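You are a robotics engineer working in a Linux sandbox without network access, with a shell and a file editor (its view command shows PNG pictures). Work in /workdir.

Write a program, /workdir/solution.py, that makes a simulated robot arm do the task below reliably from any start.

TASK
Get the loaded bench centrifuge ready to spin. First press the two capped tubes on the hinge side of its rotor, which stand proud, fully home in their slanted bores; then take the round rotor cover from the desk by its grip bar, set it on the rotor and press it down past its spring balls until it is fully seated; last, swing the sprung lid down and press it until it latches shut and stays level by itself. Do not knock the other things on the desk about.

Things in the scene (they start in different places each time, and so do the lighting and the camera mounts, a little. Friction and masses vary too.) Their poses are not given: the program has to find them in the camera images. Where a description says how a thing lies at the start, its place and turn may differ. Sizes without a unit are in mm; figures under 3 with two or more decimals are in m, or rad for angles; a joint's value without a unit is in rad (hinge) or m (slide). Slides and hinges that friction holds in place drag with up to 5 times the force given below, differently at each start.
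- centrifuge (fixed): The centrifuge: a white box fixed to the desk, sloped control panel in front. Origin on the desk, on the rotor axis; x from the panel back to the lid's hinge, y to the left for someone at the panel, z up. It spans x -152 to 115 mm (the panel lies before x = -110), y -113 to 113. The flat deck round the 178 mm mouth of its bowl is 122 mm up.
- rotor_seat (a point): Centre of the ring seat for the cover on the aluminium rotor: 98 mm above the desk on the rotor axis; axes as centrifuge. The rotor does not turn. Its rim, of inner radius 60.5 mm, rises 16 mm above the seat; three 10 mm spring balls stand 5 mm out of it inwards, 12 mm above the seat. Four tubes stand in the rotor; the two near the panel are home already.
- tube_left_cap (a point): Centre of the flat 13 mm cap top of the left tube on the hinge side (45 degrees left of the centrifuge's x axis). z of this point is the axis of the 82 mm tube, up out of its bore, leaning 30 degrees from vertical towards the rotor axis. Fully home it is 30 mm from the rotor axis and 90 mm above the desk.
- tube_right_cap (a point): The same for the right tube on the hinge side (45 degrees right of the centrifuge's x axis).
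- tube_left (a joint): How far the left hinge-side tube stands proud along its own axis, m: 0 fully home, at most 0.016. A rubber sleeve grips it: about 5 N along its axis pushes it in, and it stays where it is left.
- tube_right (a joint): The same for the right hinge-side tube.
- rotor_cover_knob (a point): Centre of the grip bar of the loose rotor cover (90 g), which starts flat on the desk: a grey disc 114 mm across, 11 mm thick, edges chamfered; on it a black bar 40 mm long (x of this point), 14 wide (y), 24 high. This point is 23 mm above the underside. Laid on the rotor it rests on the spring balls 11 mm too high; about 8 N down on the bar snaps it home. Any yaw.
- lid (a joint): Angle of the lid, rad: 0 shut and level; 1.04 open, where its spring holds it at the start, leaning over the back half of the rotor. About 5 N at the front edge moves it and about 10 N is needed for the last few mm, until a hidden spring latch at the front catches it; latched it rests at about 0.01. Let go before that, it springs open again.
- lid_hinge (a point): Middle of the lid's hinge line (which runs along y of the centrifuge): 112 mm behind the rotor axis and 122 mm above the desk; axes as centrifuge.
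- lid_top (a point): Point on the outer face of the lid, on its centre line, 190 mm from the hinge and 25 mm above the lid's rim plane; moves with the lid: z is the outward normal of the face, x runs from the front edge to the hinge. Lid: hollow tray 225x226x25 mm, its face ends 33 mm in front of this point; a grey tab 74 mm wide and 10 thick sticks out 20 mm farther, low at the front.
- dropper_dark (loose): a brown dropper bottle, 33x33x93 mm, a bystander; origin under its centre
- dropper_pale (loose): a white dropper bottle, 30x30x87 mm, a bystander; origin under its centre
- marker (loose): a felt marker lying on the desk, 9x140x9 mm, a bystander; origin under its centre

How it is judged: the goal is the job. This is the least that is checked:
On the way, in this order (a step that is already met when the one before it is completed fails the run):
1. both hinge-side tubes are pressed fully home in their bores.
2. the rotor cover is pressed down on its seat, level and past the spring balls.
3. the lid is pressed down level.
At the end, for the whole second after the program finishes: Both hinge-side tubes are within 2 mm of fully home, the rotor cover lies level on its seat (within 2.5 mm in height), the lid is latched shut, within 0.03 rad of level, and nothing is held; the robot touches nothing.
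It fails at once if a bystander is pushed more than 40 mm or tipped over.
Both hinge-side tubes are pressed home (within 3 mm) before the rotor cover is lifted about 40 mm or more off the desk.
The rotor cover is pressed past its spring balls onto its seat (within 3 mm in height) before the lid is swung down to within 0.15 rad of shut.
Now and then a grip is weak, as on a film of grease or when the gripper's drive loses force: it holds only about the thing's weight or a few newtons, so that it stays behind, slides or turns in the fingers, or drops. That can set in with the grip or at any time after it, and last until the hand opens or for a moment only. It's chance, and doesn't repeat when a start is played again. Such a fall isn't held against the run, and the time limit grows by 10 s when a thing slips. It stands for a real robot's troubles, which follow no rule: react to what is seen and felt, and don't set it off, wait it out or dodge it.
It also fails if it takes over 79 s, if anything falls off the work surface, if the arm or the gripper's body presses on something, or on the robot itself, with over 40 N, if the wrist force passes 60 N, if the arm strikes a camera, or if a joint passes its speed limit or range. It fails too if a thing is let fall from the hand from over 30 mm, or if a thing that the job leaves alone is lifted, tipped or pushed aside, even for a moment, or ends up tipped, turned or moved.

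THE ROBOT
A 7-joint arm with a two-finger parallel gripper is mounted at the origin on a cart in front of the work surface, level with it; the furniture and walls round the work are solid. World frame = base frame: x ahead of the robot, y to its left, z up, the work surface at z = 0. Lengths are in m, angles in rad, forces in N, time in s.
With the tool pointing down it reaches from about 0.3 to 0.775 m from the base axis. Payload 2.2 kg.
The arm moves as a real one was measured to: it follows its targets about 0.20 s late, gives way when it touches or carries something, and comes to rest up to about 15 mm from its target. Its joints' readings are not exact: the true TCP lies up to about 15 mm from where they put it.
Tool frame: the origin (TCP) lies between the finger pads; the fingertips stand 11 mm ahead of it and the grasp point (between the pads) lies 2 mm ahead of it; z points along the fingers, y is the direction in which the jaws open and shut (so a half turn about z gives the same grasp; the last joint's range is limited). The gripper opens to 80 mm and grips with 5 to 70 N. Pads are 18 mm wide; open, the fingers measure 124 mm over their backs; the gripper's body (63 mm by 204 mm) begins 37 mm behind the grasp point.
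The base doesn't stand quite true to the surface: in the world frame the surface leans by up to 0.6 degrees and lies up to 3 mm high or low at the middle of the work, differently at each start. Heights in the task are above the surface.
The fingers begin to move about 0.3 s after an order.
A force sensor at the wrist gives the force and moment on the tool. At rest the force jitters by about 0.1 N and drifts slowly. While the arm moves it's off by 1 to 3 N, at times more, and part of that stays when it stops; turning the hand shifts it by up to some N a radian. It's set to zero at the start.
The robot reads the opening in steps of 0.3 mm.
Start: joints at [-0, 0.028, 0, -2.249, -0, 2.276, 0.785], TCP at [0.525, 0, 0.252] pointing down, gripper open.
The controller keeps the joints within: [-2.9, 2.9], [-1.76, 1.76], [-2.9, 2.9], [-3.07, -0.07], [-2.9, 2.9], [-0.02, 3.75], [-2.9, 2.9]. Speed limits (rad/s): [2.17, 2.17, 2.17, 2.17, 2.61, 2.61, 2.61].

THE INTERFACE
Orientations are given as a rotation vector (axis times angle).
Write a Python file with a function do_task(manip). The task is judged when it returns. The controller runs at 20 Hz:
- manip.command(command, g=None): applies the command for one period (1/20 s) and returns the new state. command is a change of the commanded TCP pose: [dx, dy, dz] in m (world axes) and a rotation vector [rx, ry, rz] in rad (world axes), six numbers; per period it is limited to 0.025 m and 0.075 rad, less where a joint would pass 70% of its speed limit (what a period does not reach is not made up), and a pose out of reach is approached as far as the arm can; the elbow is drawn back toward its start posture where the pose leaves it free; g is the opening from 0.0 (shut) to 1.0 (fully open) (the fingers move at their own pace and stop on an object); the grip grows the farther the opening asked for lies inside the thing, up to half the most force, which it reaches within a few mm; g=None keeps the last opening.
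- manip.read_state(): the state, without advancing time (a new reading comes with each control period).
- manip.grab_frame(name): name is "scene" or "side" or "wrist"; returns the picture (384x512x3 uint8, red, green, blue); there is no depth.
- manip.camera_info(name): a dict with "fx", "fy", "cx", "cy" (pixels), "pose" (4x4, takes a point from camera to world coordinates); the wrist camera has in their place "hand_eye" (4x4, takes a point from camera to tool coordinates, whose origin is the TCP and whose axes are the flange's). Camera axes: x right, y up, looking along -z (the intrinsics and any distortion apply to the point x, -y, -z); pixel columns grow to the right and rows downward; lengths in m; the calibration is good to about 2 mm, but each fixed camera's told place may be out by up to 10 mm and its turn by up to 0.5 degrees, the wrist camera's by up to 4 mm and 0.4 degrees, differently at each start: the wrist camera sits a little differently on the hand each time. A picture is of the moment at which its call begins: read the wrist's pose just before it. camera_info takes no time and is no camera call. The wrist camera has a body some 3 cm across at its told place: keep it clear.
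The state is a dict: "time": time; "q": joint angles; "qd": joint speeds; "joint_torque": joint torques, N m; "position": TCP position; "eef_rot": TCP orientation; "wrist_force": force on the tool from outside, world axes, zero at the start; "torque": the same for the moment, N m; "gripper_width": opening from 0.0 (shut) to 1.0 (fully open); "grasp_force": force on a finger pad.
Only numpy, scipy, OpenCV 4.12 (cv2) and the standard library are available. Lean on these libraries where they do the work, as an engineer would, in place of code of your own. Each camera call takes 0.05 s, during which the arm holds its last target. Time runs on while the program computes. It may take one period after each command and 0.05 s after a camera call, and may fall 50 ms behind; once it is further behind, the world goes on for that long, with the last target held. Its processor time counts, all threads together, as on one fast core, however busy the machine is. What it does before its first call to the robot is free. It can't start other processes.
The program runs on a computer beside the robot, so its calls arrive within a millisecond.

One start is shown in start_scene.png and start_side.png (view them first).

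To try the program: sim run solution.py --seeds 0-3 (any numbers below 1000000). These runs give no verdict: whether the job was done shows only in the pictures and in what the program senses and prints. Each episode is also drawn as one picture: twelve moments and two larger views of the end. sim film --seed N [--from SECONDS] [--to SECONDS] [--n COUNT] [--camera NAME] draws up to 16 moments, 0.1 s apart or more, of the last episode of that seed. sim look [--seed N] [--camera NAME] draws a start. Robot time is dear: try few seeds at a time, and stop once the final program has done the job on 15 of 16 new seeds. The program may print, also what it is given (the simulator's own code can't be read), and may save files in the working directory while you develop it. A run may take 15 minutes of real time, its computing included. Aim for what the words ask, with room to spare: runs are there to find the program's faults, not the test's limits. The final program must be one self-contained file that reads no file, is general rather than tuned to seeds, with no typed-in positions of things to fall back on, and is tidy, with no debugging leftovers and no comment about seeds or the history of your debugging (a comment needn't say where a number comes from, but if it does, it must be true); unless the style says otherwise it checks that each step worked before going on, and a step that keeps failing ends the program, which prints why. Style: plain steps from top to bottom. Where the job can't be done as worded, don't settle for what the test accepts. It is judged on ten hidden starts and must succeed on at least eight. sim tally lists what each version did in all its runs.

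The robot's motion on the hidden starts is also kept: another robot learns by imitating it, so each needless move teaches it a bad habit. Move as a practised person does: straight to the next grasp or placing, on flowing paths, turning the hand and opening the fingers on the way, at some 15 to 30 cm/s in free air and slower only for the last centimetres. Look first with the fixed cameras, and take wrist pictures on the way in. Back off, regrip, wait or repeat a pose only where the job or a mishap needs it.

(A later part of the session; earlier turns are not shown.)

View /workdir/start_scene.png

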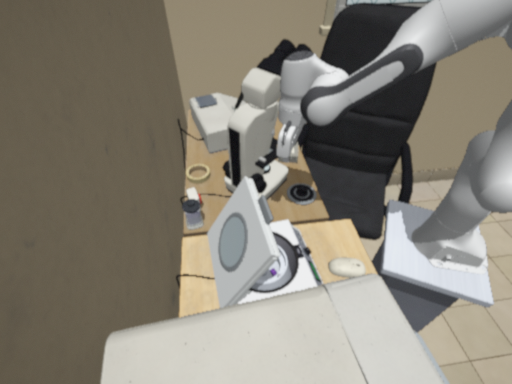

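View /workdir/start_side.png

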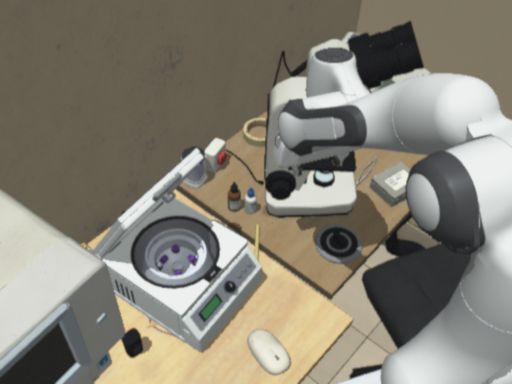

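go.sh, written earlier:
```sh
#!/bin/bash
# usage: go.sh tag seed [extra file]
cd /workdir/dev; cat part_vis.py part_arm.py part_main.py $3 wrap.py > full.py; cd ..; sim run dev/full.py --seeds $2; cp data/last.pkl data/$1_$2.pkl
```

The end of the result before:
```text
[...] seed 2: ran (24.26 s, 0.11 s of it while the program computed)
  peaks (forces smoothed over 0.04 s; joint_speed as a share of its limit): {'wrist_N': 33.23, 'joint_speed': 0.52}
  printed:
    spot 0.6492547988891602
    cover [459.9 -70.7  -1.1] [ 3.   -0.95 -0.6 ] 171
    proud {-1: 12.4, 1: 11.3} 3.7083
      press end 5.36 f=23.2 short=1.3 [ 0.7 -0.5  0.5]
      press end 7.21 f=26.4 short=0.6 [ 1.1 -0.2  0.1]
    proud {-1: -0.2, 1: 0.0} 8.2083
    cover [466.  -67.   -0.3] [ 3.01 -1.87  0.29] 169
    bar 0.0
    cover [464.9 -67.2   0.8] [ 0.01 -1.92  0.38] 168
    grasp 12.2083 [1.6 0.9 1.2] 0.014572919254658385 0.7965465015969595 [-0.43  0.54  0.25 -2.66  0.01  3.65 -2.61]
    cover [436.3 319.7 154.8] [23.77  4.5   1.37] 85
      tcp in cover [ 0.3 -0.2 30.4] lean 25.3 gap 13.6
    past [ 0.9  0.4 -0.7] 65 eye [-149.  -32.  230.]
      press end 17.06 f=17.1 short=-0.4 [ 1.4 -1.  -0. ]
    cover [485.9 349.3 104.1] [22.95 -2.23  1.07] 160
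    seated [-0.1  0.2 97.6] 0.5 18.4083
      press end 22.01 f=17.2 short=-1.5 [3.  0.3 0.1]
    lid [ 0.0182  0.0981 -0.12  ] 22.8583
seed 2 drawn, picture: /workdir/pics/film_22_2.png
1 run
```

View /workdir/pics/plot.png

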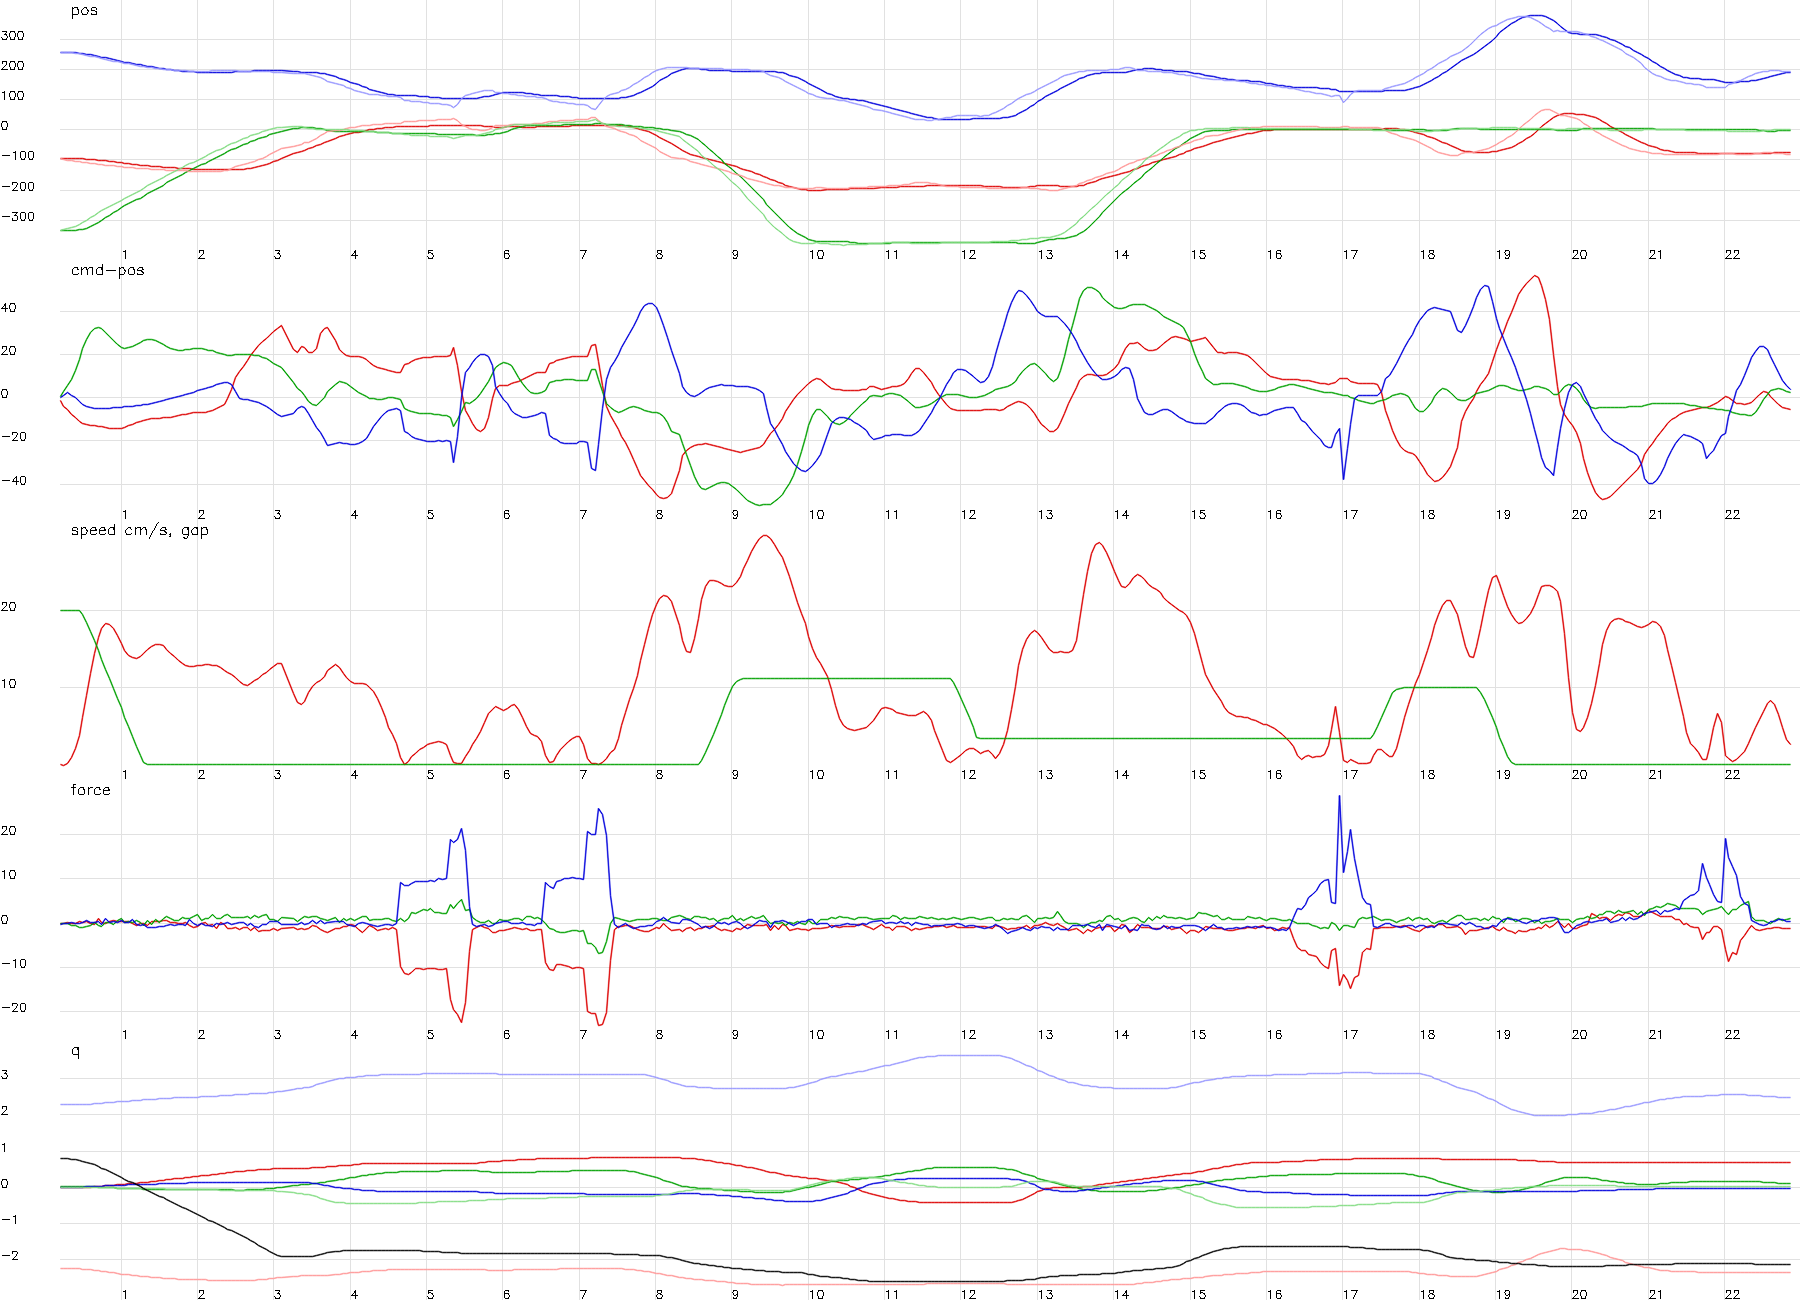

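```bash
cd /workdir/dev && wc -l part_*.py && cat part_vis.py
```

```bash
cd /workdir/dev && cat part_arm.py
```

```bash
cd /workdir/dev && cat part_main.py; cat go.sh; cat hB.py hE.py hF.py; sim tally
```

```text
  197 part_arm.py
   51 part_e2.py
  336 part_main.py
  310 part_vis.py
  894 total
"""Ready the bench centrifuge: press two tubes home, seat the rotor cover, latch the lid.

The side camera finds the centrifuge roughly.  Everything precise is measured with the wrist
camera on the way in, by fitting the things' black outlines, so that errors in the joint
readings drop out.  Poses are 4x4 matrices; lengths are in m, angles in rad, forces in N.
"""
import cv2
import numpy as np
from scipy.interpolate import CubicSpline
from scipy.optimize import least_squares
from scipy.spatial.transform import Rotation, Slerp

cv2.setNumThreads(1)

DT = 0.05
UP = np.array([0.0, 0.0, 1.0])

# Centrifuge, in its own frame.
DECK_Z = 0.122
GASKET_RADII = (0.089, 0.0965)
GASKET_Z = (0.1194, 0.1232)
LATCH_PLATE_X, LATCH_PLATE_Y, LATCH_PLATE_Z = -0.1101, 0.022, 0.1229
DISPLAY_BEARING, DISPLAY_Z = np.radians(160), 0.095
SEAT_Z = 0.098
CAP_RADIUS = 0.0065
HINGE = np.array([0.112, 0.0, 0.122])
LID_OPEN, LID_THICKNESS = 1.04, 0.025

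# Cover, in its own frame: origin under the centre, x along the bar.
COVER_TOP, COVER_RADIUS = 0.011, 0.057
# Edges of its black rings: radius, height, and whether the bright side is outwards.
COVER_RINGS = ((0.0243, 0.0121, 1), (0.0300, 0.0118, -1), (0.0463, 0.0112, 1))
BAR_SIZE = np.array([0.040, 0.014, 0.024])

# Gripper, in the tool frame.
FULL_OPENING = 0.080
TIP_Z = 0.011
PAD_CORNER = np.array([0.00875, 0.0, 0.009])
PAD_THICKNESS, PAD_LENGTH = 0.0092, 0.015

# The hand leans back under the open lid: enough for the wrist to clear the lid's latch hook,
# and at the tubes little enough for the gripper's body to clear the deck.
TUBE_LEAN, COVER_LEAN, STEEPEST_LEAN = np.radians([23, 25, 33])
# On the way it stays more upright: leaning that far, high up, the arm is at a singularity.
TRAVEL_LEAN = np.radians(9)
# It travels at about this distance from the base, short of the tall things on the desk.
TRAVEL_RADIUS = 0.455
GRIP_POINT = (-0.0035, 0, 0.030)
LID_PUSH_RADIUS = 0.200


class Failed(Exception):
    """A step did not work, and trying again did not help."""


class Slipped(Exception):
    """The cover is no longer between the fingers."""


# ---------------------------------------------------------------- geometry

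def pose(position=(0, 0, 0), rotation=Rotation.identity()):
    matrix = np.eye(4)
    matrix[:3, :3], matrix[:3, 3] = rotation.as_matrix(), position
    return matrix


def place(frame, points):
    """Points given in a frame, expressed in that frame's parent."""
    return np.asarray(points) @ frame[:3, :3].T + frame[:3, 3]


def inverse(frame):
    return np.linalg.inv(frame)


def rotation_of(frame):
    return Rotation.from_matrix(frame[:3, :3])


def yaw(angle):
    return Rotation.from_rotvec(angle * UP)


def heading_of(frame):
    return np.arctan2(frame[1, 0], frame[0, 0])


def tilt_of(frame):
    return np.arccos(min(frame[2, 2], 1.0))


def spokes(angles):
    return np.stack([np.cos(angles), np.sin(angles), np.zeros_like(angles)], -1)


def hand(position, lean, heading=0.0):
    """Tool pose with the fingers down, leaning back from the heading, camera on the low side."""
    return pose(position, Rotation.from_euler("ZY", [heading, np.pi - lean]))


def tool_pose(state):
    return pose(state["position"], Rotation.from_rotvec(state["eef_rot"]))


# ---------------------------------------------------------------- pictures

class View:
    """A picture and the pose of the camera that took it."""

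    def __init__(self, image, info, camera):
        self.image, self.info, self.camera = image, info, camera
        self.grey = cv2.cvtColor(image, cv2.COLOR_RGB2GRAY).astype(np.float32) + 5
        self.focal = np.array([info["fx"], -info["fy"]])
        self.centre = np.array([info["cx"], info["cy"]])

    def project(self, points):
        local = (points - self.camera[:3, 3]) @ self.camera[:3, :3]
        return local[..., :2] / np.maximum(-local[..., 2:], 1e-3) * self.focal + self.centre

    def point_at_height(self, pixel, z):
        ray = self.camera[:3, :3] @ np.append((pixel - self.centre) / self.focal, -1)
        return self.camera[:3, 3] + ray * (z - self.camera[2, 3]) / ray[2]

    def brightness(self, pixels):
        """Grey values at a 2-D array of pixels; nan outside the picture."""
        return cv2.remap(self.grey, pixels.astype(np.float32), None, cv2.INTER_LINEAR,
                         borderValue=np.nan)

    def hide(self, points):
        """Blank out the part of the picture that these points enclose."""
        corners = cv2.convexHull(self.project(points).astype(np.int32))
        self.grey[cv2.fillConvexPoly(np.zeros(self.grey.shape, np.uint8), corners, 1) > 0] = np.nan

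    def eye_in(self, frame):
        return place(inverse(frame), self.camera[:3, 3])


# An outline is a set of points on the edges of a thing's black parts, with normals that point
# from black to bright.  All of them lie about level in the thing's own frame.

def centrifuge_outline(eye):
    """The 24-sided gasket round the bowl and the latch plate before it, as seen from eye."""
    facets = np.radians(np.repeat(np.arange(7.5, 360, 15), 3))
    outward = spokes(facets)
    on_facet = outward * np.cos(np.pi / 24) \
        + np.cross(UP, outward) * np.tile([-0.08, 0, 0.08], 24)[:, None]
    points, normals = [], []
    for radius, side, foot in ((GASKET_RADII[0], -1, GASKET_Z[0]), (GASKET_RADII[1], 1, DECK_Z)):
        edge = radius * on_facet
        wall_in_sight = side * np.sum((eye - edge) * outward, 1) > 0
        edge[:, 2] = np.where(wall_in_sight, foot, GASKET_Z[1])
        keep = (side < 0) | (outward[:, 0] > -0.95)
        points += list(edge[keep])
        normals += list(side * outward[keep])
    for y in np.linspace(-0.018, 0.018, 10):
        points.append((LATCH_PLATE_X, y, LATCH_PLATE_Z))
        normals.append((-1, 0, 0))
    for x in LATCH_PLATE_X + np.linspace(0.002, 0.012, 6):
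        for side in (-1, 1):
            points.append((x, side * LATCH_PLATE_Y, LATCH_PLATE_Z))
            normals.append((0, side, 0))
    return np.array(points), np.array(normals, float)


def cover_outline():
    """The edges of the black rings on top of the cover."""
    outward = spokes(np.radians(np.arange(0, 360, 6.0)))
    return (np.vstack([radius * outward + z * UP for radius, z, _ in COVER_RINGS]),
            np.vstack([side * outward for _, _, side in COVER_RINGS]))


def pad_outline(opening, sides, with_tip):
    """The pads' faces towards the camera; x points to the fingertips, y as in the tool frame."""
    points, normals = [], []
    for side in sides:
        for x in np.linspace(-PAD_LENGTH + 0.001, -0.001, 12):
            points.append((x, side * (opening / 2 + PAD_THICKNESS), 0))
            normals.append((0, side, 0))
        for y in np.linspace(0.001, PAD_THICKNESS - 0.001, 12 if with_tip else 0):
            points.append((0, side * (opening / 2 + y), 0))
            normals.append((1, 0, 0))
    return np.array(points), np.array(normals, float)


def search(view, outline, frame, reach, cell, lifts=(0.0,)):
    """Slide an outline over its plane, at several heights; the best pose and its contrast."""
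    points, normals = outline
    margin = int(np.abs(points[:, :2]).max() / cell) + 4
    kernel = np.zeros((2 * margin + 1, 2 * margin + 1), np.float32)
    for side in (1, -1):
        cells = np.rint(points[:, :2] / cell + 1.3 * side * normals[:, :2]).astype(int) + margin
        np.add.at(kernel, tuple(cells.T), side / len(points))
    steps = cell * np.arange(-int(reach / cell) - margin, int(reach / cell) + margin + 1)
    plane = np.stack(np.meshgrid(steps, steps, [np.median(points[:, 2])], indexing="ij"), -1)
    best_contrast, best_shift = -np.inf, None
    for lift in lifts:
        top_view = np.log(view.brightness(view.project(place(frame, plane[:, :, 0] + lift * UP))))
        top_view = np.nan_to_num(top_view, nan=np.log(np.nanmean(view.grey)))
        contrast = cv2.matchTemplate(top_view, kernel, cv2.TM_CCORR)
        _, peak, _, (column, row) = cv2.minMaxLoc(contrast)
        if peak > best_contrast:
            best_contrast, best_shift = peak, (steps[margin + row], steps[margin + column], lift)
    return frame @ pose(best_shift), best_contrast


def find_edges(view, outline, frame, window):
    """The strongest black-to-bright step within window pixels of each outline point."""
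    points, normals = outline
    pixels = view.project(place(frame, points))
    along = view.project(place(frame, points + 1e-4 * np.cross(normals, UP))) - pixels
    across = along[:, ::-1] * (1, -1) / np.linalg.norm(along, axis=1, keepdims=True)
    brighter = view.project(place(frame, points + 1e-4 * normals)) - pixels
    across *= np.sign(np.sum(across * brighter, 1, keepdims=True))
    offsets = np.arange(-window - 2, window + 2.1, 0.5)
    profile = np.nan_to_num(
        view.brightness(pixels[:, None] + offsets[:, None] * across[:, None]), nan=0.0)
    low, high = profile[:, 2:-6], profile[:, 6:-2]
    step = np.where(low > 0, (high - low) / (high + low + 1), 0)
    near_peak = step.argmax(1)[:, None] + np.arange(8)
    rise = np.take_along_axis(np.diff(profile).clip(0), near_peak, 1) + 1e-6
    offset = np.average(offsets[near_peak] + 0.25, axis=1, weights=rise)
    found = step.max(1) > 0.15
    return points[found], (pixels + offset[:, None] * across)[found], across[found]


def fit(sightings, frame, windows, slack):
    """Fit a pose to (view, outline) pairs; also returns how many outline points agree with it.

    slack is how far the pose is expected to be off: three shifts and three turns, own axes.
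    """
    def moved(change):
        return frame @ pose(change[:3] * slack[:3], Rotation.from_rotvec(change[3:] * slack[3:]))

    def misfit(change):
        trial = moved(change)
        return np.concatenate([np.sum((view.project(place(trial, points)) - pixels) * across, 1)
                               for view, (points, pixels, across) in edges] + [change * 0.5])

    slack, change = np.asarray(slack), np.zeros(6)
    for window in windows:
        edges = [(view, find_edges(view, outline, moved(change), window))
                 for view, outline in sightings]
        result = least_squares(misfit, change, loss="cauchy", f_scale=window / 4, max_nfev=4)
        change = result.x
    return moved(change), int(np.sum(np.abs(result.fun[:-6]) < 1.5))


def find_centrifuge(view):
    """Rough pose from a fixed camera: the gasket gives the place, the green display the turn."""
    red, green, blue = np.moveaxis(view.image.astype(np.float32), 2, 0)
    is_green = (green - np.maximum(red, blue) > 0.08 * (green + 20)).astype(np.uint8)
    count, _, stats, centres = cv2.connectedComponentsWithStats(is_green)
    if count < 2:
        raise Failed("the centrifuge's display is not in sight")
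    display = view.point_at_height(centres[1 + stats[1:, cv2.CC_STAT_AREA].argmax()], DISPLAY_Z)
    frame = pose(display * (1, 1, 0))
    frame, contrast = search(view, centrifuge_outline(view.eye_in(frame)), frame, 0.16, 0.0025)
    if contrast < 0.1:
        raise Failed("the centrifuge's bowl is not in sight")
    x, y, _ = display - frame[:3, 3]
    return pose(frame[:3, 3], yaw(np.arctan2(y, x) - DISPLAY_BEARING))


def find_bar(view, cover):
    """Turn the cover's frame so that x lies along the bar, which hides part of the grey ring."""
    inner, outer = COVER_RINGS[0][0], COVER_RINGS[1][0]
    radii = np.array([inner + 0.001, (inner + outer) / 2, outer - 0.001, outer + 0.003])
    samples = radii[:, None, None] * spokes(np.radians(np.arange(0, 360, 3.0))) + COVER_TOP * UP
    shade = np.log(view.brightness(view.project(place(cover, samples))))
    greyness = (shade[:3] - shade[3]).ravel()
    greyness = np.clip(greyness / np.nanmedian(greyness), 0, 1)
    # The sight line from each ring sample, up to the bar's height, against each turn of the bar.
    turns = np.radians(np.arange(-90, 90, 3.0))
    into_bar = Rotation.from_rotvec(turns[:, None] * UP).as_matrix()
    feet = samples[:3].reshape(-1, 3)
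    rays = view.eye_in(cover) - feet
    rays *= (BAR_SIZE[2] - 0.001) / rays[:, 2:]
    feet, rays = (feet @ into_bar)[..., :2], (rays @ into_bar)[..., :2] + 1e-9
    half = BAR_SIZE[:2] / 2 - 0.001
    crossings = np.stack([(-half - feet) / rays, (half - feet) / rays])
    hidden = crossings.min(0).max(-1).clip(min=0) < crossings.max(0).min(-1).clip(max=1)
    mismatch = np.nansum(hidden * (greyness - 0.5), 1)
    return cover @ pose(rotation=yaw(turns[mismatch.argmin()]))


def tube_axis(side):
    """Centre of a hinge-side cap when home, and the direction out of its bore (left: side 1)."""
    radial = spokes(np.array(side * np.pi / 4))
    return 0.030 * radial + 0.090 * UP, np.cos(np.pi / 6) * UP - 0.5 * radial


def tube_proud(view, box, side):
    """How far a tube stands proud, from how far its purple cap reaches along its axis."""
    home, axis = tube_axis(side)
    across = np.cross(axis, UP) / np.linalg.norm(np.cross(axis, UP))
    rim = CAP_RADIUS * spokes(np.radians(np.arange(0, 360, 10.0))) \
        @ np.array([across, np.cross(axis, across), axis])
    heights = np.array([-0.008, 0.0, 0.008, 0.016, 0.020])
    rims = view.project(place(box, home + heights[:, None, None] * axis + rim))
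    region = cv2.fillConvexPoly(np.zeros(view.grey.shape, np.uint8),
                                cv2.convexHull(rims.reshape(-1, 2).astype(np.int32)), 1)
    pixels = np.argwhere(region)
    red, green, blue = view.image[tuple(pixels.T)].T.astype(float)
    purple = (np.minimum(red, blue) - green).clip(0)
    if np.percentile(purple, 90) < 8:
        raise Failed("a tube's cap is not in sight")
    cap = pixels[purple > np.percentile(purple, 90) / 2, ::-1]
    direction = rims[-1].mean(0) - rims[0].mean(0)
    return np.interp(np.sort(cap @ direction)[-4], (rims @ direction).max(1), heights)
```

```text


# ---------------------------------------------------------------- motion

# Link length, offset and twist of each joint (modified Denavit-Hartenberg).
LINKS = np.array([(0, 0.333, 0), (0, 0, -1), (0, 0.316, 1), (0.0825, 0, 1),
                  (-0.0825, 0.384, -1), (0, 0, 1), (0.088, 0, 1)]) * (1, 1, np.pi / 2)
TOOL_LENGTH = 0.2084
JOINT_SPEEDS = np.array([2.17] * 4 + [2.61] * 3)
# How the arm trails its target: springs at the joints and at the tool, against friction and
# drag in the joints.  MEAN_LAG is the part of the drag's effect that is left as a plain delay.
JOINT_SPRINGS, TOOL_SPRING = np.array([40, 30, 50, 25, 35, 25, 10]), 170
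JOINT_FRICTION = np.array([0.35, 0.9, 0.25, 0.65, 0.7, 0.25, 0.17])
JOINT_DRAG = np.array([1.9, 3.0, 1.2, 4.4, 1.7, 1.7, 0.6])
MEAN_LAG = 0.07
# A press leads by part of what the arm gives way (m/N), so that its force builds up briskly.
PRESS_SPEED, LOAD_ALLOWANCE = 0.03, 0.0009


def jacobian(angles):
    frame, frames = np.eye(4), []
    for (length, offset, twist), angle in zip(LINKS, angles):
        frame = frame @ pose((length, 0, 0), Rotation.from_rotvec((twist, 0, 0))) \
            @ pose((0, 0, offset), yaw(angle))
        frames.append(frame)
    axes, origins = np.array(frames)[:, :3, 2], np.array(frames)[:, :3, 3]
    return np.hstack([np.cross(axes, place(frame, TOOL_LENGTH * UP) - origins), axes]).T


def difference(first, second):
    """Shift and turn (world axes) that lead from the second pose to the first."""
    return np.r_[first[:3, 3] - second[:3, 3],
                 Rotation.from_matrix(first[:3, :3] @ second[:3, :3].T).as_rotvec()]


def displaced(frame, change):
    return pose(frame[:3, 3] + change[:3], Rotation.from_rotvec(change[3:]) * rotation_of(frame))


class Arm:
    """Flowing motion on top of the 20 Hz controller.

    Targets are smoothed, so one move runs into the next without a stop, about 0.4 s ahead of
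    the arm.  Joint friction is allowed for, and a feedback trim takes out the rest.
    """

    SMOOTHING = np.array([1, 2, 3, 4, 3, 2, 1]) / 16
    RESPONSE = np.convolve(SMOOTHING, [0, 0, 0.05, 0.2, 0.35, 0.3, 0.1])
    TURN_RATE = 1.35
    EASY_SPEEDS = JOINT_SPEEDS * np.r_[[0.42] * 6, 0.55]

    def __init__(self, manip):
        self.manip = manip
        self.state = manip.read_state()
        self.hand_eye = np.array(manip.camera_info("wrist")["hand_eye"])
        self.sent = self.smoothed = self.tool
        self.trail = [self.tool] * len(self.RESPONSE)
        self.sliding = np.zeros(7)
        self.trim, self.error = np.zeros(6), np.zeros(6)
        self.load = np.zeros(3)
        self.opening = FULL_OPENING
        self.holding = False
        self.forces = [self.state["wrist_force"]]

    @property
    def tool(self):
        return tool_pose(self.state)

    @property
    def target(self):
        return self.trail[0]

    @property
    def gap(self):
        return self.state["gripper_width"] * FULL_OPENING

    @property
    def speed(self):
        return np.linalg.norm(jacobian(self.state["q"])[:3] @ self.state["qd"])

    def steady_force(self, periods):
        return np.median(self.forces[-periods:], 0)

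    def look(self, name):
        """A picture from a fixed camera."""
        info = self.manip.camera_info(name)
        return View(self.manip.grab_frame(name), info, np.array(info["pose"]))

    def glance(self):
        """A wrist picture with the fingers blanked out."""
        self.state = self.manip.read_state()
        view = View(self.manip.grab_frame("wrist"), self.manip.camera_info("wrist"),
                    self.tool @ self.hand_eye)
        view.hide(place(self.tool, [(0.011, side * (self.gap / 2 + y), z) for side in (-1, 1)
                                    for y, z in ((0.018, 0.012), (0.035, -0.03))]))
        return view

    def blend(self, weights):
        mean = np.tensordot(weights, self.trail[:len(weights)], 1)
        return pose(mean[:3, 3], rotation_of(mean))

    def step(self, target, pressing=None):
        """One control period.  Along a pressing direction the arm is left to give way."""
        self.trail = [target] + self.trail[:-1]
        previous, self.smoothed = self.smoothed, self.blend(self.SMOOTHING)
        joints = jacobian(self.state["q"])
        to_joints = np.linalg.pinv(joints)
        velocity = difference(self.smoothed, previous) / DT
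        joint_velocity = to_joints @ velocity
        urge = joint_velocity + 2 * to_joints @ self.error
        self.sliding = np.clip(self.sliding + urge * DT / 0.003, -1, 1)
        springs = np.diag(JOINT_SPRINGS) + TOOL_SPRING * joints[:3].T @ joints[:3]
        resistance = JOINT_FRICTION * self.sliding + JOINT_DRAG * joint_velocity
        lead = joints @ np.linalg.solve(springs, resistance) - MEAN_LAG * velocity
        if pressing is None:
            self.load *= max(0.0, 1 - 0.012 / (np.linalg.norm(self.load) + 1e-9))
        wanted = displaced(self.smoothed,
                           lead + self.trim + 0.4 * self.error + np.r_[self.load, 0, 0, 0])
        command = difference(wanted, self.sent)
        # Stay inside the controller's limits, for it would drop whatever passes them.
        command /= max(1, np.linalg.norm(command[:3]) / 0.024, np.linalg.norm(command[3:]) / 0.074,
                       np.max(np.abs(to_joints @ command) / (0.62 * JOINT_SPEEDS * DT)))
        self.state = self.manip.command(command, self.opening / FULL_OPENING)
        self.sent = displaced(self.sent, command)
        self.forces.append(self.state["wrist_force"])

        self.error = difference(self.blend(self.RESPONSE), self.tool)
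        if pressing is not None:
            self.error[:3] -= pressing * (self.error[:3] @ pressing)
        limits = np.repeat([0.003, 0.015], 3)
        self.trim += 3 * DT * np.clip(self.error, -limits, limits)
        self.trim = np.clip(self.trim, -8 * limits, 8 * limits)
        if pressing is None and not self.load.any() \
                and np.linalg.norm(self.state["wrist_force"]) > 38:
            raise Failed("the hand ran into something")
        if self.holding and self.gap < BAR_SIZE[1] / 2:
            self.holding = False
            raise Slipped

    def move(self, waypoints, speed):
        """Send the target along a smooth curve through the poses; the arm is still under way."""
        poses = np.array([self.target] + list(waypoints))
        rotations = Rotation.from_matrix(poses[:, :3, :3])
        durations = np.maximum.reduce([
            np.linalg.norm(np.diff(poses[:, :3, 3], axis=0), axis=1) / speed,
            (rotations[1:] * rotations[:-1].inv()).magnitude() / self.TURN_RATE,
            np.full(len(waypoints), 0.02)])
        knots = np.r_[0, np.cumsum(durations)]
        curve = CubicSpline(knots, poses[:, :3, 3], bc_type="natural")
        turning = Slerp(knots, rotations)

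        def along(time):
            return pose(curve(min(time, knots[-1])), turning(min(time, knots[-1])))

        # Follow the joints along with the target, and ease off where one would have to hurry.
        angles, time = np.array(self.state["q"]), 0.0
        for age in range(7, 0, -1):
            angles += np.linalg.pinv(jacobian(angles)) \
                @ difference(self.trail[age - 1], self.trail[age])
        while time < knots[-1] - 0.2 * DT:
            steps = np.linalg.pinv(jacobian(angles)) @ difference(along(time + DT), self.target)
            pace = 1 / np.clip(np.max(np.abs(steps) / (self.EASY_SPEEDS * DT)), 1, 5)
            angles, time = angles + pace * steps, time + pace * DT
            self.step(along(time if time < knots[-1] - 0.2 * DT else knots[-1]))

    def hold_until(self, condition, patience):
        for _ in range(round(patience / DT)):
            if condition():
                return True
            self.step(self.target)
        return condition()

    def arrive(self, tolerance):
        """Let the arm catch up with its target."""
        return self.hold_until(
            lambda: np.linalg.norm(self.tool[:3, 3] - self.target[:3, 3]) < tolerance, 1.2)

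    def press(self, goal, direction, least, most):
        """Push along a line until the tool stalls at the goal with the least force, or else
        meets the most; returns how far short of the goal it stopped."""
        tare, force = self.steady_force(9), 0.0
        for _ in range(round(4 / DT)):
            short = (goal[:3, 3] - self.tool[:3, 3]) @ direction
            stalled = force > 3 and self.speed < 0.008
            if force > most or (stalled and short < 0.003 and force > least):
                break
            self.load = direction * max(force, 0) * LOAD_ALLOWANCE
            self.step(pose(direction * PRESS_SPEED * DT) @ self.target, direction)
            force = (tare - self.state["wrist_force"]) @ direction
            print('   %.2f f=%.1f short=%.1f v=%.0f'%(self.state['time'],force,short*1000,self.speed*1000),(self.error[:3]*1000).round(1),'%.1f'%(self.gap*1000)) if VERBOSE else 0 #DBG
        print('  press end %.2f f=%.1f short=%.1f'%(self.state['time'],force,short*1000),(self.error[:3]*1000).round(1)) #DBG
        # Put the target where the arm is; the rest is a load that fades as the arm moves off.
        self.load += direction * ((self.smoothed[:3, 3] - self.tool[:3, 3]) @ direction)
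        ahead = direction * ((self.target[:3, 3] - self.tool[:3, 3]) @ direction)
        self.smoothed = pose(-ahead) @ self.target
        self.trail = [self.smoothed] * len(self.trail)
        return short
```

```text


# ---------------------------------------------------------------- looking

def calibrate_wrist_camera(arm, open_image, shut_image):
    """Correct the camera's told place from where it sees the pads, open and shut."""
    info = arm.manip.camera_info("wrist")
    nominal = pose(PAD_CORNER, Rotation.from_euler("y", -np.pi / 2))
    sightings = [(View(open_image, info, arm.hand_eye), pad_outline(FULL_OPENING, [-1], True)),
                 (View(shut_image, info, arm.hand_eye), pad_outline(arm.gap, [-1, 1], False))]
    pads, _ = search(*sightings[0], nominal, 0.009, 0.0005)
    pads, support = fit(sightings, pads, (9, 4, 2), [0.004] * 3 + [1e-6] * 3)
    shift = nominal[:3, 3] - pads[:3, 3]
    print('he', (shift*1000).round(1), support) #DBG
    if support >= 36 and np.linalg.norm(shift) < 0.008:
        arm.hand_eye = pose(shift) @ arm.hand_eye


def measure_centrifuge(view, box, rough=False):
    """The centrifuge's pose from a wrist picture and an earlier, maybe rough, estimate."""
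    outline = centrifuge_outline(view.eye_in(box))
    if rough:
        box, _ = search(view, outline, box, 0.05, 0.002, np.linspace(-0.024, 0.024, 9))
        box, _ = fit([(view, outline)], box, (12, 6), [0.01] * 3 + [0.04] * 3)
    box, support = fit([(view, outline)], box, (12, 5, 2), [0.003] * 3 + [0.005] * 3)
    print('box', (box[:3,3]*1000).round(1), rotation_of(box).as_euler('ZYX',degrees=True).round(2), support, 'eye',(view.eye_in(box)*1000).round()) #DBG
    if support < 35:
        raise Failed("the wrist camera cannot make out the centrifuge's bowl")
    return box


def measure_cover(view, guesses, reach, lift, enough=100):
    """The cover's pose near one of the guesses, or None if it is not there."""
    outline, best, best_support = cover_outline(), None, enough - 1
    for guess in guesses:
        cover, _ = search(view, outline, guess, reach, 0.002, np.linspace(-lift, lift, 5))
        cover, support = fit([(view, outline)], cover, (12, 8, 4, 2), [0.01] * 3 + [0.1, 0.1, 1e-6])
        print('cover', (cover[:3,3]*1000).round(1), rotation_of(cover).as_euler('ZYX',degrees=True).round(2), support) #DBG
        if support > best_support:
            best, best_support = cover, support
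        if support > 1.25 * enough:
            break
    return best


def maybe_tilted(cover):
    """Guesses for a cover that may be lying askew."""
    return [cover] + [cover @ pose(rotation=Rotation.from_rotvec(0.25 * axis))
                      for axis in spokes(np.arange(6) * np.pi / 3)]


def measure_in_hand(arm, view, held):
    """The held cover's pose in the tool frame; it may have slid or swung between the pads."""
    guesses = [arm.tool @ pose(rotation=Rotation.from_euler("y", swing)) @ held
               for swing in (0, 0.2, -0.2, 0.4, -0.4)]
    cover = measure_cover(view, guesses, 0.016, 0.009, enough=50)
    print('  tcp in cover', ((inverse(cover)@arm.tool)[:3,3]*1000).round(1), 'lean %.1f'%np.degrees(np.pi-tilt_of(inverse(cover)@arm.tool)),'gap %.1f'%(arm.gap*1000)) if cover is not None else 0 #DBG
    return held if cover is None else inverse(arm.tool) @ cover


def measure_past_cover(view, box, cover):
    """Update the centrifuge's place from what shows of it beside the held cover."""
    edge = (COVER_RADIUS + 0.002) * spokes(np.radians(np.arange(0, 360, 15.0)))
    view.hide(place(cover, np.vstack([edge, edge + COVER_TOP * UP])))
    update, support = fit([(view, centrifuge_outline(view.eye_in(box)))], box, (12, 5, 2),
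                          [0.002] * 3 + [0.001] * 3)
    print('past', (difference(update,box)[:3]@box[:3,:3]*1000).round(1), support, 'eye',(view.eye_in(box)*1000).round()) #DBG
    trusted = support >= 20 and np.linalg.norm(difference(update, box)[:3]) < 0.006
    return update if trusted else box


def spot_cover(view, near):
    """The cover's rough pose on the desk, from a fixed camera."""
    cover, contrast = search(view, cover_outline(), pose(near * (1, 1, 0)), 0.35, 0.0025)
    print('spot', contrast) #DBG
    if contrast < 0.2:
        raise Failed("the rotor cover is not in sight, or not lying bar up")
    return find_bar(view, cover)


# ---------------------------------------------------------------- poses of the hand

def backed_off(tool, distance):
    return tool @ pose((0, 0, -distance))


def bearing_of(position):
    return np.arctan2(position[1], position[0])


def travelling(position):
    return hand(position, TRAVEL_LEAN, bearing_of(position))


def crossing(start, end):
    """The waypoint, if one is needed, that keeps a long way high enough for the deck."""
    x, y, _ = (start[:3, 3] + end[:3, 3]) / 2
    far = np.linalg.norm(start[:2, 3] - end[:2, 3]) > 0.14
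    return [travelling((x, y, 0.19))] if far else []


def over_rotor(box, x, y, z, lean=TUBE_LEAN):
    """Tool pose in the centrifuge's frame, leaning only as far as the lid overhead requires."""
    return box @ hand((x, y, z), np.interp(x, (-0.10, -0.025), (TRAVEL_LEAN, lean)))


def in_bowl(box, frame):
    return np.linalg.norm(frame[:2, 3] - box[:2, 3]) < 0.06


def grip_pose(box, cover):
    """Tool pose on the bar, turned no farther than the wrist or the lid allow.

    The closing jaws turn the bar through whatever is left, and slide it towards the camera.
    """
    if in_bowl(box, cover):
        best, play, lean = heading_of(box), (-0.1, 0.1), STEEPEST_LEAN
    else:
        best, play, lean = bearing_of(cover[:, 3]), (-0.3, 0.2), COVER_LEAN
    off = (heading_of(cover) - best + np.pi / 2) % np.pi - np.pi / 2
    turn = yaw(best + np.clip(off, *play) - heading_of(cover))
    slide = 0.008 * abs(off - np.clip(off, *play))
    return cover @ pose(rotation=turn) @ hand(np.subtract(GRIP_POINT, (slide, 0, 0)), lean)


def above_grip(box, grip, share):
    """A pose on the way between the grip (share 0) and free travel above it (share 1).

    The hand turns to the bar only low down, where the arm is clear of its singularity.
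    """
    if in_bowl(box, grip):
        return backed_off(grip, 0.08 * share)
    position = grip[:3, 3]
    draw_in = np.clip(1 - TRAVEL_RADIUS / np.linalg.norm(position[:2]), 0.02, 0.14)
    top = travelling(position * (1 - draw_in, 1 - draw_in, 1) + 0.11 * UP)
    turn = np.angle(np.exp(1j * (heading_of(top) - heading_of(grip)))) * UP
    in_line = displaced(grip, np.r_[0, 0, 0, turn])
    between = displaced(in_line, share * difference(top, in_line))
    return displaced(between, np.r_[0, 0, 0, -turn * max(0, 1 - share / 0.6)])


def holding_cover(box, held, x, z):
    """Tool pose that holds the cover on the centre line, as level as the hand's lean allows."""
    level = np.arctan2(-held[0, 2], -held[2, 2])
    lean = np.clip(level, TUBE_LEAN, STEEPEST_LEAN)
    droop = COVER_RADIUS * np.sin(abs(level - lean)) if z > SEAT_Z else 0
    return box @ hand((x, 0, z + droop), lean) @ pose(-held[:3, 3])


# ---------------------------------------------------------------- the steps

def survey(arm):
    """Find the centrifuge and the cover before moving."""
    side, wrist = arm.look("side"), arm.glance()
    box = find_centrifuge(side)
    cover = spot_cover(side, arm.tool[:3, 3])
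    closer = measure_cover(wrist, [cover], 0.05, 0.016)
    return box, cover if closer is None else find_bar(wrist, closer), wrist.image


def approach_rotor(arm, box, open_image):
    """Swing round the open lid, turning the wrist camera to the front, where it has room."""
    arm.opening = 0
    turn = heading_of(box) + np.pi
    arm.move([hand(place(box, (-0.14, -0.11, 0.19)), 0.05, 0.64 * turn - np.pi),
              over_rotor(box, -0.10, -0.015, 0.20), over_rotor(box, -0.055, 0, 0.195)], 0.16)
    view = arm.glance()
    calibrate_wrist_camera(arm, open_image, view.image)
    view.camera = arm.tool @ arm.hand_eye
    box = measure_centrifuge(view, box, rough=True)
    arm.move([over_rotor(box, -0.03, -0.003, 0.175), over_rotor(box, -0.011, -0.006, 0.145)], 0.14)
    return box


def press_tubes(arm, box):
    """Push each tube down its bore with the shut fingertips; a picture checks the result."""
    for attempt in range(4):
        view = arm.glance()
        box = measure_centrifuge(view, box)
        proud = {side: tube_proud(view, box, side) for side in (-1, 1)}
        print('proud', {k:round(float(v)*1000,1) for k,v in proud.items()}, arm.state['time']) #DBG
        if max(proud.values()) < 0.0015:
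            return box
        if attempt == 3:
            raise Failed("a tube will not go home")
        way_in = [over_rotor(box, -0.03, 0, 0.17)] if attempt else []
        for side in [side for side in proud if proud[side] >= 0.0015]:
            home, axis = tube_axis(side)
            # The tips meet the cap's high outer edge; aiming inwards keeps them off the seat.
            tips = home + 0.0025 * axis + (-0.001, -side * 0.0025, 0)
            at_home = backed_off(box @ hand(tips, TUBE_LEAN), TIP_Z)
            out = box[:3, :3] @ axis
            arm.move(way_in + [pose(out * (proud[side] + 0.014)) @ at_home], 0.11)
            arm.move([pose(out * (proud[side] + 0.005)) @ at_home], 0.05)
            arm.press(at_home, -out, least=32 if attempt else 12, most=34)
            way_in = [over_rotor(box, -0.002, side * 0.012, 0.125)]
        arm.move(way_in, 0.13)
        arm.move([over_rotor(box, -0.038, 0.004, 0.172), over_rotor(box, -0.075, -0.012, 0.195),
                  over_rotor(box, -0.095, -0.05, 0.20)], 0.2)


def grasp_cover(arm, box, cover):
    """Come down on the bar, with two pictures on the way, and close on it."""
    def seen_again(view):
        update = measure_cover(view, maybe_tilted(cover), 0.04, 0.016, enough=80)
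        if update is None:
            raise Slipped
        return update

    arm.opening = 0.045
    grip = grip_pose(box, cover)
    top = above_grip(box, grip, 1)
    arm.move(crossing(arm.target, top) + [top, above_grip(box, grip, 0.6)], 0.24)
    view = arm.glance()
    cover = find_bar(view, seen_again(view))
    print('bar', np.degrees(heading_of(cover)).round()) #DBG
    arm.move([above_grip(box, grip_pose(box, cover), 0.2)], 0.13)
    cover = seen_again(arm.glance())
    grip = grip_pose(box, cover)
    arm.move([grip], 0.06)
    arm.arrive(0.008)
    arm.opening = 0
    if not arm.hold_until(lambda: arm.state["grasp_force"] > 0.3 and arm.gap < 0.017, 1.5) \
            and not 0.010 < arm.gap < 0.030:
        raise Slipped
    print('grasp',arm.state['time'],(difference(arm.tool,grip)[:3]*1000).round(1),arm.gap,arm.state['grasp_force'],arm.state['q'].round(2)) #DBG
    arm.holding = True
    return inverse(arm.tool) @ cover


def carry_cover(arm, box, held):
    """Bring the cover over the rotor, measuring it and the bowl once more on the way."""
    grip = arm.target
    if in_bowl(box, grip):
        arm.move([backed_off(grip, 0.015)], 0.06)
    else:
        arm.move([above_grip(box, grip, 0.3)], 0.14)
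        top, front = above_grip(box, grip, 0.9), over_rotor(box, -0.085, -0.055, 0.195, COVER_LEAN)
        arm.move([above_grip(box, grip, 0.6), top] + crossing(top, front)
                 + [front, over_rotor(box, -0.05, -0.008, 0.18, COVER_LEAN)], 0.22)
        arm.move([holding_cover(box, held, -0.02, 0.133)], 0.1)
    view = arm.glance()
    held = measure_in_hand(arm, view, held)
    box = measure_past_cover(view, box, arm.tool @ held)
    arm.move([holding_cover(box, held, -0.003, 0.124), holding_cover(box, held, 0, 0.118)], 0.06)
    return box, held


def seat_cover(arm, box, held):
    """Press the cover past the spring balls, let go and draw back."""
    arm.press(holding_cover(box, held, 0, SEAT_Z), -box[:3, 2], least=14, most=30)
    arm.holding = False
    arm.opening = 0.04
    arm.hold_until(lambda: arm.gap > 0.018, 1.0)
    arm.move([over_rotor(box, -0.022, 0, 0.157, COVER_LEAN)], 0.13)
    arm.move([over_rotor(box, -0.065, 0, 0.21), over_rotor(box, -0.078, 0, 0.27)], 0.2)


def find_dropped_cover(arm, box):
    """Look down from above the place where the hand lost the cover."""
    lost = arm.tool[:3, 3] * (1, 1, 0)
    x, y, _ = place(inverse(box), lost)
    arm.opening = 0.045
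    lookout = over_rotor(box, min(x - 0.02, -0.06), y, 0.20)
    arm.move([lookout if y > -0.1 else travelling(lookout[:3, 3])], 0.2)
    arm.arrive(0.015)
    view = arm.glance()
    cover, _ = search(view, cover_outline(), pose(lost), 0.15, 0.002, np.arange(0, 0.14, 0.012))
    cover = measure_cover(view, maybe_tilted(cover), 0.04, 0.024)
    return spot_cover(arm.look("side"), lost) if cover is None else find_bar(view, cover)


def fit_cover(arm, box, cover):
    """Fetch the cover and seat it; if it slips or does not sit right, take it again."""
    for _ in range(4):
        try:
            held = grasp_cover(arm, box, cover)
            box, held = carry_cover(arm, box, held)
            seat_cover(arm, box, held)
        except Slipped:
            print("The cover is not in the hand; looking for it.")
            cover = find_dropped_cover(arm, box)
            continue
        view = arm.glance()
        box = measure_centrifuge(view, box)
        cover = measure_cover(view, maybe_tilted(box @ pose((0, 0, SEAT_Z + 0.008))), 0.04, 0.016)
        if cover is None:
            print("The cover is not on the rotor; looking for it.")
            cover = find_dropped_cover(arm, box)
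            continue
        on_rotor = inverse(box) @ cover
        print('seated', (on_rotor[:3,3]*1000).round(1), np.degrees(tilt_of(on_rotor)).round(1), arm.state['time']) #DBG
        if on_rotor[2, 3] < SEAT_Z + 0.0025 and tilt_of(on_rotor) < 0.04:
            return box
        print("The cover is not seated; taking it again.")
        cover = find_bar(view, cover)
    raise Failed("the cover could not be seated")


def shut_lid(arm, box):
    """Reach over the lid's edge, push it round its hinge and press it into the latch."""
    def on_lid(angle, clearance=0.0):
        lid = pose(HINGE, Rotation.from_euler("y", angle))
        edge = place(lid, (-LID_PUSH_RADIUS, 0, LID_THICKNESS + clearance))
        return box @ hand(edge + (PAD_CORNER[0], 0, TIP_Z), 0)

    arm.opening = 0
    arm.move([box @ hand((-0.06, 0, 0.345), 0.07), box @ hand((0.0, 0, 0.378), 0),
              on_lid(LID_OPEN, 0.03)], 0.25)
    arm.move([on_lid(LID_OPEN, 0.008)], 0.12)
    free = arm.steady_force(20)
    arm.move([on_lid(LID_OPEN - 0.03)], 0.07)
    arm.move([on_lid(angle) for angle in np.linspace(LID_OPEN - 0.12, 0.16, 6)], 0.18)
    for attempt in range(3):
        arm.move([on_lid(0.07)], 0.08)
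        arm.press(on_lid(0), -box[:3, 2], least=12+8*attempt, most=30)
        arm.move([on_lid(0, 0.03)], 0.15)
        arm.arrive(0.004)
        print('lid', arm.steady_force(3)-free, arm.state['time']) #DBG
        if (arm.steady_force(3) - free) @ UP < 2:
            return
    raise Failed("the lid does not latch")


def do_task(manip):
    arm = Arm(manip)
    try:
        box, cover, open_image = survey(arm)
        box = approach_rotor(arm, box, open_image)
        box = press_tubes(arm, box)
        manip.note('box', box) #DBG
        box = fit_cover(arm, box, cover)
        shut_lid(arm, box)
    except Failed as reason:
        print("Stopped:", reason)
VERBOSE=0 #DBG
#!/bin/bash
# usage: go.sh tag seed [extra file]
cd /workdir/dev; cat part_vis.py part_arm.py part_main.py $3 wrap.py > full.py; cd ..; sim run dev/full.py --seeds $2; cp data/last.pkl data/$1_$2.pkl

_st={'n':0}
def _hook(r,g):
    box=dict(r.notes).get('box')
    if box is None or _st['n']>=3: return g
    s=r.log[-1][2];p=place(inverse(box),s['position'])
    if _st['n'] or (g==0 and 0.15<s['gripper_width']<0.2 and (p[2]>0.06)):
        if not _st['n']: print('HOOK',s['time'],p)
        _st['n']+=1;return 0.3
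    return g

_st={'n':0}
def _hook(r,g):
    box=dict(r.notes).get('box')
    if box is None or _st['n']>=3: return g
    s=r.log[-1][2];p=place(inverse(box),s['position'])
    if _st['n'] or (g==0 and 0.15<s['gripper_width']<0.2 and (p[1]>-0.24 and p[2]>0.12)):
        if not _st['n']: print('HOOK',s['time'],p)
        _st['n']+=1;return 0.3
    return g

_st={'n':0}
def _hook(r,g):
    box=dict(r.notes).get('box')
    if box is None or _st['n']>=3: return g
    s=r.log[-1][2];p=place(inverse(box),s['position'])
    if _st['n'] or (g==0 and 0.15<s['gripper_width']<0.2 and (p[0]>-0.04 and p[1]>-0.03)):
        if not _st['n']: print('HOOK',s['time'],p)
        _st['n']+=1;return 0.3
    return g
version 1, dev/cap.py: 2 runs, on seeds 0-1; peak wrist force 0 N, highest fall 0 mm, largest shift of a thing to be left alone 0 mm
version 2, dev/cap.py: 10 runs, on seeds 2-11; peak wrist force 0 N, highest fall 0 mm, largest shift of a thing to be left alone 0 mm
version 3, dev/e1.py: 1 runs, on seeds 0; peak wrist force 1 N, highest fall 0 mm, largest shift of a thing to be left alone 0 mm
version 4, dev/e2.py: 1 runs, on seeds 0; peak wrist force 31 N, highest fall 0 mm, largest shift of a thing to be left alone 0 mm
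version 5, dev/full.py: 1 runs, on seeds 0; peak wrist force 33 N, highest fall 0 mm, largest shift of a thing to be left alone 0 mm
version 6, dev/full.py: 1 runs, on seeds 0; peak wrist force 30 N, highest fall 0 mm, largest shift of a thing to be left alone 0 mm
version 7, dev/full.py: 1 runs, on seeds 0; peak wrist force 31 N, highest fall 0 mm, largest shift of a thing to be left alone 0 mm
version 8, dev/full.py: 2 runs, on seeds 1,10; peak wrist force 28 N, highest fall 0 mm, largest shift of a thing to be left alone 0 mm
version 9, dev/full.py: 1 runs, on seeds 2; peak wrist force 34 N, highest fall 0 mm, largest shift of a thing to be left alone 0 mm
version 10, dev/full.py: 1 runs, on seeds 6; peak wrist force 32 N, highest fall 12 mm, largest shift of a thing to be left alone 0 mm
version 11, dev/full.py: 1 runs, on seeds 2; peak wrist force 33 N, highest fall 0 mm, largest shift of a thing to be left alone 0 mm
The program as it stands hasn't run.
```

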